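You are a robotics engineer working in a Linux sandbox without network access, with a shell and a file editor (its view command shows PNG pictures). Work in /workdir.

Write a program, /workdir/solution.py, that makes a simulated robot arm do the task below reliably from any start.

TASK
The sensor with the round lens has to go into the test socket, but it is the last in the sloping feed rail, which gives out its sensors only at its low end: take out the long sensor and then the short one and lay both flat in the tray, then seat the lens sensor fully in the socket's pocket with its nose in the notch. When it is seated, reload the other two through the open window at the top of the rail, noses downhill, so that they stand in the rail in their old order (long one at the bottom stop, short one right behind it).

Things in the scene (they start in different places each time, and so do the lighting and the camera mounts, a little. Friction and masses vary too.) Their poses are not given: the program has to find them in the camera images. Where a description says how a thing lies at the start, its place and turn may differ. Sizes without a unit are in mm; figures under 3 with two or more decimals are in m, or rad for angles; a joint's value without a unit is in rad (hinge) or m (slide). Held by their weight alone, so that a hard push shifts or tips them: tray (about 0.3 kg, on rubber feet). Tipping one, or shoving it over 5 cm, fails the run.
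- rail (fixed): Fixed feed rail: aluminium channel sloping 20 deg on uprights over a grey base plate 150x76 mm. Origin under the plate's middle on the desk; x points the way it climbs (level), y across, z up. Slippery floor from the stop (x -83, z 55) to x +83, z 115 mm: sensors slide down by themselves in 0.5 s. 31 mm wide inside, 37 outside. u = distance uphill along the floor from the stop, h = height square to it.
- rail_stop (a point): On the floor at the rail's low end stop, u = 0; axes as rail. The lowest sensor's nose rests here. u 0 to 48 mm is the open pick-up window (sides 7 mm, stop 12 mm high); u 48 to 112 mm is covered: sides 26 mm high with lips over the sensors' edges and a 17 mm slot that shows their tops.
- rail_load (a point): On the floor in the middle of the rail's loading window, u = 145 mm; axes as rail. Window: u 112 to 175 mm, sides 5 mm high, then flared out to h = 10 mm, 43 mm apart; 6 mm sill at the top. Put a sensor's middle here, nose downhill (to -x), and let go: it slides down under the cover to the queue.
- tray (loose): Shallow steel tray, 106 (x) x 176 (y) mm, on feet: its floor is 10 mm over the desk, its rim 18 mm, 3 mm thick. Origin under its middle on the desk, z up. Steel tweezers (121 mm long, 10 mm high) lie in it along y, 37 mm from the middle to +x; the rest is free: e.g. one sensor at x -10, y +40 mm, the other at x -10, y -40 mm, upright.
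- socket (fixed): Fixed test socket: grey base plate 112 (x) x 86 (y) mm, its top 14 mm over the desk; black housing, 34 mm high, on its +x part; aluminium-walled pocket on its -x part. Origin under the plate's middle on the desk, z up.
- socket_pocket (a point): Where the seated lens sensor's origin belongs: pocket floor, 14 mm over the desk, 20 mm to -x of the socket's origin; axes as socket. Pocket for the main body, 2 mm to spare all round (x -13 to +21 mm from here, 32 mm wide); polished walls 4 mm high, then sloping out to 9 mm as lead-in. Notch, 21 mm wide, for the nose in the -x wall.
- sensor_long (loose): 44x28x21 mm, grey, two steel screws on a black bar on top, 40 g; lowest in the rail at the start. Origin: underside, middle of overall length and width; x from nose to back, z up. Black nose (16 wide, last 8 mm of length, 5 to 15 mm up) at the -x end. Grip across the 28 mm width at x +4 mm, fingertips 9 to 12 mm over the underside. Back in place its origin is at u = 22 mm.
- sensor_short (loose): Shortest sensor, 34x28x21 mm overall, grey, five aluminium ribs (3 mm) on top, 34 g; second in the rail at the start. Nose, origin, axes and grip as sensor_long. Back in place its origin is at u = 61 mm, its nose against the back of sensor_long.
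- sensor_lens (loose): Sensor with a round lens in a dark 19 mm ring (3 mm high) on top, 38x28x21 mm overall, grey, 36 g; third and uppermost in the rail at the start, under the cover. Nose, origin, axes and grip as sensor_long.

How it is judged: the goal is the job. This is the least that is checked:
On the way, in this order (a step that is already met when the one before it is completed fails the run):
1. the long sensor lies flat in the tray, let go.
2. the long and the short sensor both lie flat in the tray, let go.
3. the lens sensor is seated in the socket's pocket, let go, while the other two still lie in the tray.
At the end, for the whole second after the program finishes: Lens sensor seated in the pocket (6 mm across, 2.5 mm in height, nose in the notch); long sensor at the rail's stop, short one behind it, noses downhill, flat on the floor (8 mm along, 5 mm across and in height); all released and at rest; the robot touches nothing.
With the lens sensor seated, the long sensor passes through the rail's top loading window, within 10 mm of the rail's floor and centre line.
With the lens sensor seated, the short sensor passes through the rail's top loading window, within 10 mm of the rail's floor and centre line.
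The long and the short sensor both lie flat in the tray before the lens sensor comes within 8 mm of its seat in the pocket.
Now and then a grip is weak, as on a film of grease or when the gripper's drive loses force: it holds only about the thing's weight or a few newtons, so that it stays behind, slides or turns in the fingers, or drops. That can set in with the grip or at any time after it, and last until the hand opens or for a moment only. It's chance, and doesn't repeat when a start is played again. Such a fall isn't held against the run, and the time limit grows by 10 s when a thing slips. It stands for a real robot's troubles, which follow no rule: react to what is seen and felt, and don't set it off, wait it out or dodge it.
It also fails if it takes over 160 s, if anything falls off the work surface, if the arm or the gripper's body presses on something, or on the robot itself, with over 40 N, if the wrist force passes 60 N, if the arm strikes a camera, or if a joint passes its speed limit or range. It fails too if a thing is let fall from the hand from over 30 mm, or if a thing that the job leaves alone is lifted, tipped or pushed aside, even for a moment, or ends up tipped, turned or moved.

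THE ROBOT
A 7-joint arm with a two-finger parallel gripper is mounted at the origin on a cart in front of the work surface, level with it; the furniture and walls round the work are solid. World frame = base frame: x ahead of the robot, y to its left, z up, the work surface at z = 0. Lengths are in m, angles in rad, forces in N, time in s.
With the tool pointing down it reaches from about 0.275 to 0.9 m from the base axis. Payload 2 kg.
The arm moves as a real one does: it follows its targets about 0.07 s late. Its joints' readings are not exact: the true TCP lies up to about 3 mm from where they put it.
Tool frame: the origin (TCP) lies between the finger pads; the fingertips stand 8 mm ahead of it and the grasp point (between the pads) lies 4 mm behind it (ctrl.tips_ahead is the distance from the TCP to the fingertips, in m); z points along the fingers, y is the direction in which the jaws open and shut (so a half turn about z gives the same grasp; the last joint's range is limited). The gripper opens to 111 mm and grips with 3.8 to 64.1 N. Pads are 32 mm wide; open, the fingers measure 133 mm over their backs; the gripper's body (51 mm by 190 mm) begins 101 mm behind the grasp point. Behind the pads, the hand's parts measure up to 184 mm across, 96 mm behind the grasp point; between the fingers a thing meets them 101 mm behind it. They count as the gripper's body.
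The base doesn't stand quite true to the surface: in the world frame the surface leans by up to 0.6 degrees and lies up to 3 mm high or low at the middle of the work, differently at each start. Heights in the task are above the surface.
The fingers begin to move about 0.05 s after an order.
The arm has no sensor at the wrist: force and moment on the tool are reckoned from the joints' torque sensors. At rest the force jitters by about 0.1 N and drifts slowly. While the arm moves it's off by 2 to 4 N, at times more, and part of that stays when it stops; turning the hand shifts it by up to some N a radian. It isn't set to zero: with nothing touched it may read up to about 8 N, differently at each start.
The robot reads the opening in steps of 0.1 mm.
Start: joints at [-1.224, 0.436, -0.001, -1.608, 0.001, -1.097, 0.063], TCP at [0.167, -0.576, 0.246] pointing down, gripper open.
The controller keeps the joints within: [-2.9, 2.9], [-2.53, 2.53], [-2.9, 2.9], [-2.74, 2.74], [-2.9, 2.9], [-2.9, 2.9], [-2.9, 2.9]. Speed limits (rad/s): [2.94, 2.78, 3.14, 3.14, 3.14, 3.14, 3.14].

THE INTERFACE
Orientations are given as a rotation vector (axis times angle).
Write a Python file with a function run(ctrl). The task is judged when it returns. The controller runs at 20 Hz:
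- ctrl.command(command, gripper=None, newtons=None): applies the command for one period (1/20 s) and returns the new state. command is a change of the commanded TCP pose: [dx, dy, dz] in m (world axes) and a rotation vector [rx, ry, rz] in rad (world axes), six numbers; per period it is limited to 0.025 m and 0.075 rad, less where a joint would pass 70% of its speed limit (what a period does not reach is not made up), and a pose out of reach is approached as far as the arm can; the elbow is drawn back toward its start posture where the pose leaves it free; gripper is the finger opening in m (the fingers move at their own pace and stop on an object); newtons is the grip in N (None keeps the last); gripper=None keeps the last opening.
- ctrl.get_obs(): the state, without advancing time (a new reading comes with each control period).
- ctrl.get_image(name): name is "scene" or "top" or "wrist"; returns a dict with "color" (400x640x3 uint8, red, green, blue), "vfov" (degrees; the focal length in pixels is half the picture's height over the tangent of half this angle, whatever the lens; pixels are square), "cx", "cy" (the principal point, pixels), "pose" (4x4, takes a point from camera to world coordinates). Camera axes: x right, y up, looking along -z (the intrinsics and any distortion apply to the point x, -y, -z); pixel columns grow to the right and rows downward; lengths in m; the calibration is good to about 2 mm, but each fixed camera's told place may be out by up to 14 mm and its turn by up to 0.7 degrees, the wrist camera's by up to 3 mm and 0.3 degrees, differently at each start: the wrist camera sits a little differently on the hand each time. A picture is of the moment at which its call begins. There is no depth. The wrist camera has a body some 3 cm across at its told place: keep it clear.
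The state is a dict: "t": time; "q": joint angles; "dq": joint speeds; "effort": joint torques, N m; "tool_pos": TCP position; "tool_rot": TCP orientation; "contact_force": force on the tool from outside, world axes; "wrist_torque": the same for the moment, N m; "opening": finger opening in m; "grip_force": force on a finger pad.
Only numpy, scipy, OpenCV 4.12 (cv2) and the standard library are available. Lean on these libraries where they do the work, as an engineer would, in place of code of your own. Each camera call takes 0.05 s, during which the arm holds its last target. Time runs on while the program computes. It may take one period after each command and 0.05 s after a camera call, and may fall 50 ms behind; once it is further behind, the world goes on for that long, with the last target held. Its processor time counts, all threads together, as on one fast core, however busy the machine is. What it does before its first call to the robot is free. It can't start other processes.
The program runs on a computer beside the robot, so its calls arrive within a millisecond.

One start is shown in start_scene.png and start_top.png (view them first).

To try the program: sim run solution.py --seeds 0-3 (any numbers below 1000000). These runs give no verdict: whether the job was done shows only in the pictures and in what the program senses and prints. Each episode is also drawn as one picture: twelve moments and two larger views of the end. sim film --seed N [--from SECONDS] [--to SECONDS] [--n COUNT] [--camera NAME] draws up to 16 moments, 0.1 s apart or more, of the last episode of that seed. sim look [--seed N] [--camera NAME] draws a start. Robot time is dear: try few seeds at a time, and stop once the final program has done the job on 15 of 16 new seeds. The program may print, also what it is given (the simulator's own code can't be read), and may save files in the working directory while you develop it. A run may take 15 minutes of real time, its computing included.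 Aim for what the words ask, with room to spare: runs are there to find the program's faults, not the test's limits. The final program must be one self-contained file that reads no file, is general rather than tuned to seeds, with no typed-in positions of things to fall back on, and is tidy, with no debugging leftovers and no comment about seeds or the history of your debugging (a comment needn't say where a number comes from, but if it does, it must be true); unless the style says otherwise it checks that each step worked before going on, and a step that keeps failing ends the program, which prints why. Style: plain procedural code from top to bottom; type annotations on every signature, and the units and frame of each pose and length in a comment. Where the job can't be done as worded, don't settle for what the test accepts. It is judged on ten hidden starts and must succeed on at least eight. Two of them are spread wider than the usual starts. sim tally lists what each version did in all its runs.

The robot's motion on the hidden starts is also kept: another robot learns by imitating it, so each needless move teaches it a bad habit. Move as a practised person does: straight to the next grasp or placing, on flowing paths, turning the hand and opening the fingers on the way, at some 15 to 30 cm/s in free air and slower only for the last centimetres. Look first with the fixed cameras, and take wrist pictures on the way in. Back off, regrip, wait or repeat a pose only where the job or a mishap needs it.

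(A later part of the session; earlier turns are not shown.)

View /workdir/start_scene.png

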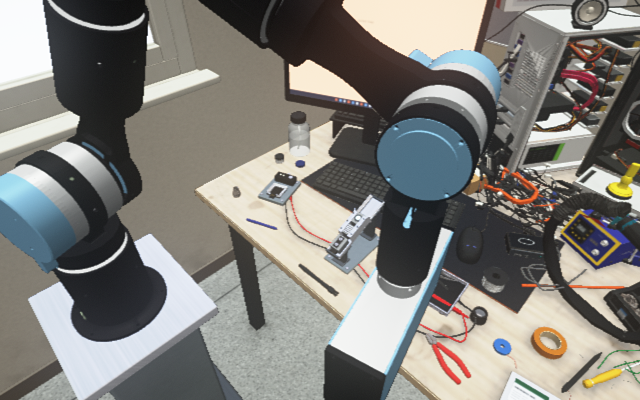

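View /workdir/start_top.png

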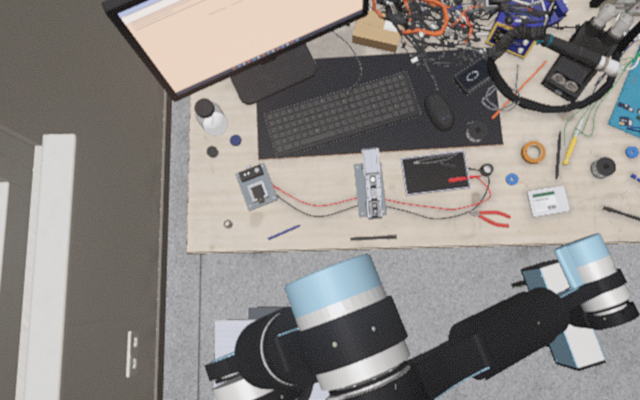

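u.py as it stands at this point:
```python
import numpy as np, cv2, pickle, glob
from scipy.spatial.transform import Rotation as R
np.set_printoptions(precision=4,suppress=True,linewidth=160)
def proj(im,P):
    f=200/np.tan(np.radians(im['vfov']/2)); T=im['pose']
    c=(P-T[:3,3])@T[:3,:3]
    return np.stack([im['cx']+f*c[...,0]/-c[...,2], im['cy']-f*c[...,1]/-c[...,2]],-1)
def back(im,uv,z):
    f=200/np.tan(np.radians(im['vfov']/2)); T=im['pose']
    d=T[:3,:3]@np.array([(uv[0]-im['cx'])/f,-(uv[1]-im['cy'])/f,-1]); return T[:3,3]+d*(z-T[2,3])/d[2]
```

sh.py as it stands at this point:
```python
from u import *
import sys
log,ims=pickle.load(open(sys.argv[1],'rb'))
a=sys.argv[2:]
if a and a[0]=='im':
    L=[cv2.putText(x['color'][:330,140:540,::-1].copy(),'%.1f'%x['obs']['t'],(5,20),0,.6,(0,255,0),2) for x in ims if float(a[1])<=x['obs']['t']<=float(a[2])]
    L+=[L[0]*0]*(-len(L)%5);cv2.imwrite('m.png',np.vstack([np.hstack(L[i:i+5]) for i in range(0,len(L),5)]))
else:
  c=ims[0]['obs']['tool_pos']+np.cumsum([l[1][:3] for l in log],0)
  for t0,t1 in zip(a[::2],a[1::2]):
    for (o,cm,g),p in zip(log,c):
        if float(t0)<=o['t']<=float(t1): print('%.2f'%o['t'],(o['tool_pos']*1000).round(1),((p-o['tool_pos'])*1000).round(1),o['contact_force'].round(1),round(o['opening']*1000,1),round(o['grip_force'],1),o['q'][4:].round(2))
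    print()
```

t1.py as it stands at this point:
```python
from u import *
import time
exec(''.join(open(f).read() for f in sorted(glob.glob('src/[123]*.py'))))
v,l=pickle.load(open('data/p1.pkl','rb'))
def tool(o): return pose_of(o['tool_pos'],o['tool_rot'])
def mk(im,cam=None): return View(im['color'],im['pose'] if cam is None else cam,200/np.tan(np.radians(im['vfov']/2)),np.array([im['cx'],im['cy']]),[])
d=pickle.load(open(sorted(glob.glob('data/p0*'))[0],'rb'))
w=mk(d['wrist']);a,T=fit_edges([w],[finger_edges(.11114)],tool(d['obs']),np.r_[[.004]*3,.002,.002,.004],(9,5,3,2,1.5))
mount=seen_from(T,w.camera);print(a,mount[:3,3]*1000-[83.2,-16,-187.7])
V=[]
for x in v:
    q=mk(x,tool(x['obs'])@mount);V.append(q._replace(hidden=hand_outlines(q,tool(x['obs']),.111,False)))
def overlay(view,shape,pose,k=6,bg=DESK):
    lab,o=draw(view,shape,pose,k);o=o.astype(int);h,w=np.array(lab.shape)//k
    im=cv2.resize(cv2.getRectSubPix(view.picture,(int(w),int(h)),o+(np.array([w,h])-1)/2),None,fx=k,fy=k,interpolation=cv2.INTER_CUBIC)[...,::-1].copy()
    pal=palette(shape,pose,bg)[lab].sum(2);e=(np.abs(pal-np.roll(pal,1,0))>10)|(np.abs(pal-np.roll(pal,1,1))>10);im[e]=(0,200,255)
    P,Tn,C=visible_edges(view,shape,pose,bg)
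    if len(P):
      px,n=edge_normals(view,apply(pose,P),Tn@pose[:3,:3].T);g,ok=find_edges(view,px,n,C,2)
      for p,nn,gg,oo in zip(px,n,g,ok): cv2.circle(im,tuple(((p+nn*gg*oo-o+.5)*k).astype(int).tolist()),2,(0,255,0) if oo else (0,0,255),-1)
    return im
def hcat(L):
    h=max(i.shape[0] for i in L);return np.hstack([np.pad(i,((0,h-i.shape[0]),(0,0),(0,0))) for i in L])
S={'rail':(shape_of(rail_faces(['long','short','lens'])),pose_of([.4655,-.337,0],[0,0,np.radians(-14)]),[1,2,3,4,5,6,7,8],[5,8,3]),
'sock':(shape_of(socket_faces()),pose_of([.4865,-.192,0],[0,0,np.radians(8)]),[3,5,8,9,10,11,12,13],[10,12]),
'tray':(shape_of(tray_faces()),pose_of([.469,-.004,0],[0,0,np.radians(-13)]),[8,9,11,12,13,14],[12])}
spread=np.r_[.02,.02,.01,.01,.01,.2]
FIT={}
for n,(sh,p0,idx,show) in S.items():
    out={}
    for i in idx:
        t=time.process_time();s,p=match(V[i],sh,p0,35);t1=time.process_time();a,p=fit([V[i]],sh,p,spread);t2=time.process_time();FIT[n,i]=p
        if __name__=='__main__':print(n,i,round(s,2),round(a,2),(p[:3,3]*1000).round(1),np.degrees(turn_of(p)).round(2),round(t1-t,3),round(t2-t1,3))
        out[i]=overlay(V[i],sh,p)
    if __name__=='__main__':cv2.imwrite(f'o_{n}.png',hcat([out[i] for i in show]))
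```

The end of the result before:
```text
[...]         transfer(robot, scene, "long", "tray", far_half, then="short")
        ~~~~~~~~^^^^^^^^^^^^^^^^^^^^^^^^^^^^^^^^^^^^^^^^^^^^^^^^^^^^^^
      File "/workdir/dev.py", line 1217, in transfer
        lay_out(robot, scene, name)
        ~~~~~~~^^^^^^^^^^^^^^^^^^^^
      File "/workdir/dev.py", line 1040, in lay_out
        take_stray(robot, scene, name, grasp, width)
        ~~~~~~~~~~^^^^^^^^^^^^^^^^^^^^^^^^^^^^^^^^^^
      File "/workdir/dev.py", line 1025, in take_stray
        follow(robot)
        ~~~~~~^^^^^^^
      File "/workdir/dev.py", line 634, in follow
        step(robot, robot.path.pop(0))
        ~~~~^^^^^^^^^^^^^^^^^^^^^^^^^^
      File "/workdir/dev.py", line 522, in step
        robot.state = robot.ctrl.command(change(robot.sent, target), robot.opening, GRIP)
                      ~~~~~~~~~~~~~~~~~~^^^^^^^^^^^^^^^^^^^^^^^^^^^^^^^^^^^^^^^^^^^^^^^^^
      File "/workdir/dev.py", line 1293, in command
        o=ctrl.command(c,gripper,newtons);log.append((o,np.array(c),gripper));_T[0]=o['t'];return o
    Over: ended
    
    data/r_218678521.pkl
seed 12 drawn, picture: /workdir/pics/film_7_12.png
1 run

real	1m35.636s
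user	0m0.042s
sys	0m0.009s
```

```bash
cd /workdir; wc -l src/*; cat > lib.py <<'E'
from u import *
import time,sys
exec(''.join(open(f).read() for f in sorted(glob.glob('src/*.py')))+open('harness.py').read());cv2.setNumThreads(1)
src=open('t1.py').read();exec(src[src.index('def overlay'):src.index("S={'rail'")])
def vcat(L):
    w=max(i.shape[1] for i in L);return np.vstack([np.pad(i,((0,0),(0,w-i.shape[1]),(0,0))) for i in L])
def tool(o): return pose_of(o['tool_pos'],o['tool_rot'])
def views(f):
    log,ims=pickle.load(open(f,'rb'));W=[i for i in ims if i['name']=='wrist'];w=view_of(W[0])
    a,T=fit_edges([w],[finger_edges(.111)],tool(W[0]['obs']),np.r_[[.004]*3,.002,.002,.004],(10,6,3,2,1.5));mount=seen_from(T,w.camera);out=[]
    for x in W[1:]:
        q=view_of(x)._replace(camera=tool(x['obs'])@mount);out.append((q._replace(hidden=[outline_of(q,tool(x['obs']),b) for b in hand_blocks(x['obs']['opening'])]),x['obs']))
    return out
E
cat > t4.py <<'E'
from lib import *
out=[]
for f,sel in (('data/r_217896192.pkl',((4.7,'long'),(10.5,'short'),(15.3,'lens'),(20.6,'long'),(26.1,'short'))),('data/r_218678521.pkl',((3.4,'long'),(5.05,'long'),(5.2,'long')))):
    V=views(f)
    for t,n in sel:
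        v,o=min(V,key=lambda x:abs(x[1]['t']-t));s,p=match(v,SHAPES[n],tool(o)@np.linalg.inv(GRASP),5,CASING);a,p=fit([v],SHAPES[n],p,PINCHED,CASING,(2,1.5,1.5));print(n,s,a,FMT(seen_from(tool(o)@np.linalg.inv(GRASP),p)));out.append(overlay(v,SHAPES[n],p,8,CASING))
K=pickle.load(open('data/k_218678521.pkl','rb'));a,b,sc,n,near=K[0];sc=Scene(sc[0],sc[1],View(*sc[2]),sc[3]);p,e=expected_picture(View(*a),sc)
cv2.imwrite('m.png',vcat([hcat(out[:4]),hcat(out[4:]),np.hstack([p,e]).clip(0,255).astype('uint8')[...,::-1]]))
E
python3 t4.py; python3 sh.py data/r_218678521.pkl 2.0 4.6
```

View /workdir/m.png

```text
   98 src/1_head.py
  140 src/2_shapes.py
  204 src/3_vision.py
  262 src/4_motion.py
  102 src/5_scene.py
  245 src/6_recover.py
  223 src/7_job.py
 1274 total
long 0.799390435218811 0.5163934426229508 [-0.6  0.1  0.1] [-0.  -1.1 -0. ]
short 0.8456545472145081 0.8851351351351351 [ 0.4 -0.  -0. ] [ 0.  -3.7  0. ]
lens 0.8530691266059875 0.7903225806451613 [ 1.   0.2 -0. ] [-0.  -4.5 -0. ]
long 0.7976793050765991 0.7421875 [ 1.2  0.2 -0.5] [-0.  -0.8  0.1]
short 0.8561762571334839 0.9060402684563759 [0.6 0.6 0. ] [ 0.  -1.3  0.1]
long 0.7480801939964294 0.512396694214876 [-3.1  0.1  0.5] [-0.   3.6 -0. ]
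long 0.7759352326393127 0.5 [-0.7 -0.   0.1] [ 0.  -2.2 -0.1]
long 0.7761487364768982 0.5409836065573771 [-0.9  0.   0.1] [-0. -2. -0.]
2.00 [ 280.7 -345.4  205.5] [ 11.8  19.3 -11. ] [1.9 2.7 0.2] 47.9 0.0 [ 0.16 -0.6  -0.52]
2.10 [ 292.8 -322.7  194.9] [10.  12.  -9.7] [0.3 3.6 0. ] 47.9 0.0 [ 0.2  -0.55 -0.59]
2.15 [ 300.  -314.9  190.2] [  9.7  13.2 -12.2] [ 1.6  2.5 -0.5] 47.9 0.0 [ 0.23 -0.52 -0.64]
2.20 [ 307.9 -305.6  183.6] [  8.7  11.8 -13.5] [1.3 3.7 0.2] 47.9 0.0 [ 0.26 -0.49 -0.69]
2.25 [ 315.  -296.4  175.9] [  8.6   9.1 -14.5] [ 1.6  3.9 -0. ] 47.9 0.0 [ 0.3  -0.46 -0.74]
2.30 [ 322.  -288.9  167.5] [  8.2   6.8 -15.4] [1.6 2.8 0.3] 47.9 0.0 [ 0.33 -0.43 -0.79]
2.35 [ 328.8 -283.3  158.4] [  7.5   4.9 -16. ] [1.6 2.6 0.2] 47.9 0.0 [ 0.36 -0.4  -0.84]
2.40 [ 335.6 -279.2  148.6] [  8.7   3.7 -20.4] [0.8 4.  0.5] 47.9 0.0 [ 0.4  -0.37 -0.89]
2.50 [ 345.4 -273.4  127.8] [  5.3  -1.3 -12.6] [ 3.3  4.5 -1.4] 47.9 0.0 [ 0.44 -0.31 -0.96]
2.55 [ 349.2 -273.5  119.9] [  4.8  -1.5 -12. ] [ 2.3  3.4 -0.8] 47.9 0.0 [ 0.46 -0.29 -0.99]
2.60 [ 353.4 -274.6  111.9] [  3.2  -0.7 -10. ] [ 2.3  2.7 -1.5] 47.9 0.0 [ 0.48 -0.26 -1.01]
2.65 [ 356.1 -274.8  104.6] [ 2.5 -0.8 -7.6] [ 2.2  2.8 -1.5] 47.9 0.0 [ 0.49 -0.24 -1.02]
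2.70 [ 358.  -274.8   98.5] [ 2.3 -1.  -5.5] [ 2.5  2.9 -1.6] 47.9 0.0 [ 0.5  -0.23 -1.03]
2.75 [ 359.5 -275.    94. ] [ 2.1 -1.  -4.1] [ 2.7  3.  -1.8] 47.9 0.0 [ 0.51 -0.22 -1.04]
2.80 [ 360.7 -275.4   90.7] [ 1.9 -0.9 -3.2] [ 2.4  3.4 -1.1] 47.9 0.0 [ 0.52 -0.21 -1.05]
2.85 [ 361.8 -275.8   88.4] [ 1.6 -0.7 -2.9] [ 3.   3.2 -1.1] 47.9 0.0 [ 0.52 -0.2  -1.05]
2.90 [ 362.8 -276.2   86.8] [ 1.2 -0.5 -2.8] [ 3.2  3.2 -0.6] 47.9 0.0 [ 0.53 -0.19 -1.06]
2.95 [ 363.6 -276.4   85.5] [ 0.9 -0.3 -2.7] [ 3.6  3.5 -0.9] 47.9 0.0 [ 0.53 -0.19 -1.06]
3.00 [ 364.2 -276.6   84.5] [ 0.6 -0.2 -2.6] [ 3.6  3.2 -0.7] 47.9 0.0 [ 0.53 -0.18 -1.06]
3.05 [ 364.6 -276.9   83.6] [ 0.3  0.  -2.4] [ 3.6  2.8 -0.9] 47.9 0.0 [ 0.53 -0.18 -1.07]
3.10 [ 364.8 -277.1   82.9] [ 0.1  0.3 -2.1] [ 3.6  2.8 -0.6] 47.9 0.0 [ 0.54 -0.18 -1.07]
3.15 [ 365.  -277.1   82.3] [-0.1  0.5 -1.7] [ 3.5  2.7 -0.7] 47.9 0.0 [ 0.54 -0.18 -1.07]
3.20 [ 365.  -277.1   81.9] [-0.3  0.5 -1.3] [ 3.6  2.7 -0.8] 47.9 0.0 [ 0.54 -0.18 -1.07]
3.25 [ 365.1 -277.    81.7] [-0.5  0.5 -1.1] [ 3.4  3.  -0.6] 41.7 0.0 [ 0.54 -0.18 -1.07]
3.30 [ 365.  -277.1   81.7] [-0.6  0.7 -1. ] [ 3.3  2.7 -0.5] 30.1 0.0 [ 0.54 -0.18 -1.07]
3.35 [ 364.9 -277.4   81.8] [-0.6  1.1 -1. ] [ 4.5  2.8 -0.4] 27.9 12.0 [ 0.54 -0.18 -1.07]
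3.40 [ 364.9 -277.6   81.8] [-0.6  1.3 -1.1] [ 4.8  2.8 -0.6] 27.9 12.0 [ 0.54 -0.18 -1.07]
3.50 [ 364.8 -277.6   81.9] [-0.9  1.3 -0.2] [ 5.2  2.2 -0.5] 27.9 12.0 [ 0.54 -0.18 -1.08]
3.55 [ 364.8 -277.4   82.2] [-1.6  1.5  1.5] [ 7.   2.1 -0.9] 27.9 12.0 [ 0.54 -0.18 -1.08]
3.60 [ 364.4 -277.1   83.2] [-2.3  1.5  3.4] [ 9.1  1.8 -1. ] 27.9 12.0 [ 0.54 -0.19 -1.08]
3.65 [ 363.6 -276.6   85.5] [-3.   1.5  5.1] [10.   2.1 -0.8] 27.9 12.0 [ 0.54 -0.2  -1.07]
3.70 [ 362.1 -276.1   89.1] [-3.3  1.6  6.6] [ 5.3  1.6 -1.4] 27.9 12.0 [ 0.54 -0.21 -1.07]
3.75 [ 359.2 -274.5   93.4] [-2.2  1.1  7.8] [ 3.5  3.4 -3.2] 27.9 12.0 [ 0.53 -0.22 -1.06]
3.80 [ 356.3 -273.3   98.8] [-0.8  1.8  7.9] [ 2.5  2.8 -3.3] 27.9 12.0 [ 0.52 -0.24 -1.06]
3.85 [ 354.2 -272.2  104.8] [0.5 3.8 6.8] [ 2.5  3.  -2.7] 27.9 12.0 [ 0.52 -0.26 -1.04]
3.90 [ 352.9 -270.3  110.7] [1.6 6.7 5.1] [ 2.4  2.8 -2.6] 27.9 12.0 [ 0.5  -0.27 -1.03]
3.95 [ 352.5 -267.   115.8] [ 2.7 10.   3.2] [ 1.4  2.3 -2. ] 27.9 12.0 [ 0.49 -0.28 -1.  ]
4.00 [ 353.  -261.7  119.9] [ 3.6 13.4  1.6] [ 0.7  2.2 -1.9] 27.9 12.0 [ 0.47 -0.29 -0.97]
4.05 [ 354.6 -254.5  123. ] [ 4.  16.5  0.3] [ 1.4  2.  -1.3] 27.9 12.0 [ 0.44 -0.3  -0.92]
4.10 [ 356.7 -245.   125.2] [ 4.3 18.7 -0.4] [ 1.7  1.7 -1.4] 27.9 12.0 [ 0.41 -0.31 -0.87]
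4.15 [ 359.2 -233.5  126.6] [ 4.6 19.7 -0.8] [ 1.6  2.  -1.6] 27.9 12.0 [ 0.38 -0.31 -0.8 ]
4.20 [ 362.  -220.5  127.6] [ 4.7 19.9 -1. ] [ 2.2  2.2 -1.2] 27.9 12.0 [ 0.34 -0.32 -0.74]
4.25 [ 365.1 -206.7  128.3] [ 4.7 19.5 -1.2] [ 2.7  3.4 -1.4] 27.9 12.0 [ 0.3  -0.33 -0.67]
4.30 [ 368.5 -192.5  128.9] [ 4.5 18.9 -1.4] [ 3.1  3.  -2.2] 27.9 12.0 [ 0.27 -0.33 -0.59]
4.35 [ 371.8 -178.2  129.1] [ 4.6 18.2 -1.6] [ 2.9  3.1 -1.7] 27.9 12.0 [ 0.23 -0.34 -0.52]
4.40 [ 374.8 -163.8  129.2] [ 4.9 17.4 -1.9] [ 2.8  2.9 -1.2] 27.9 12.0 [ 0.2  -0.35 -0.45]
4.45 [ 378.  -149.8  129.3] [ 4.9 16.9 -2.3] [ 1.9  2.7 -0.7] 27.9 12.0 [ 0.17 -0.36 -0.39]
4.50 [ 381.5 -136.   129.2] [ 4.8 16.7 -2.8] [ 1.7  3.9 -2.1] 27.9 12.0 [ 0.14 -0.37 -0.33]
4.55 [ 385.  -122.4  128.8] [ 4.7 16.5 -3.1] [ 1.7  2.9 -1.3] 27.9 12.0 [ 0.11 -0.38 -0.27]
4.60 [ 388.4 -108.8  128.1] [ 4.7 16.4 -3.4] [ 1.3  2.8 -1.4] 27.9 12.0 [ 0.09 -0.39 -0.21]
```

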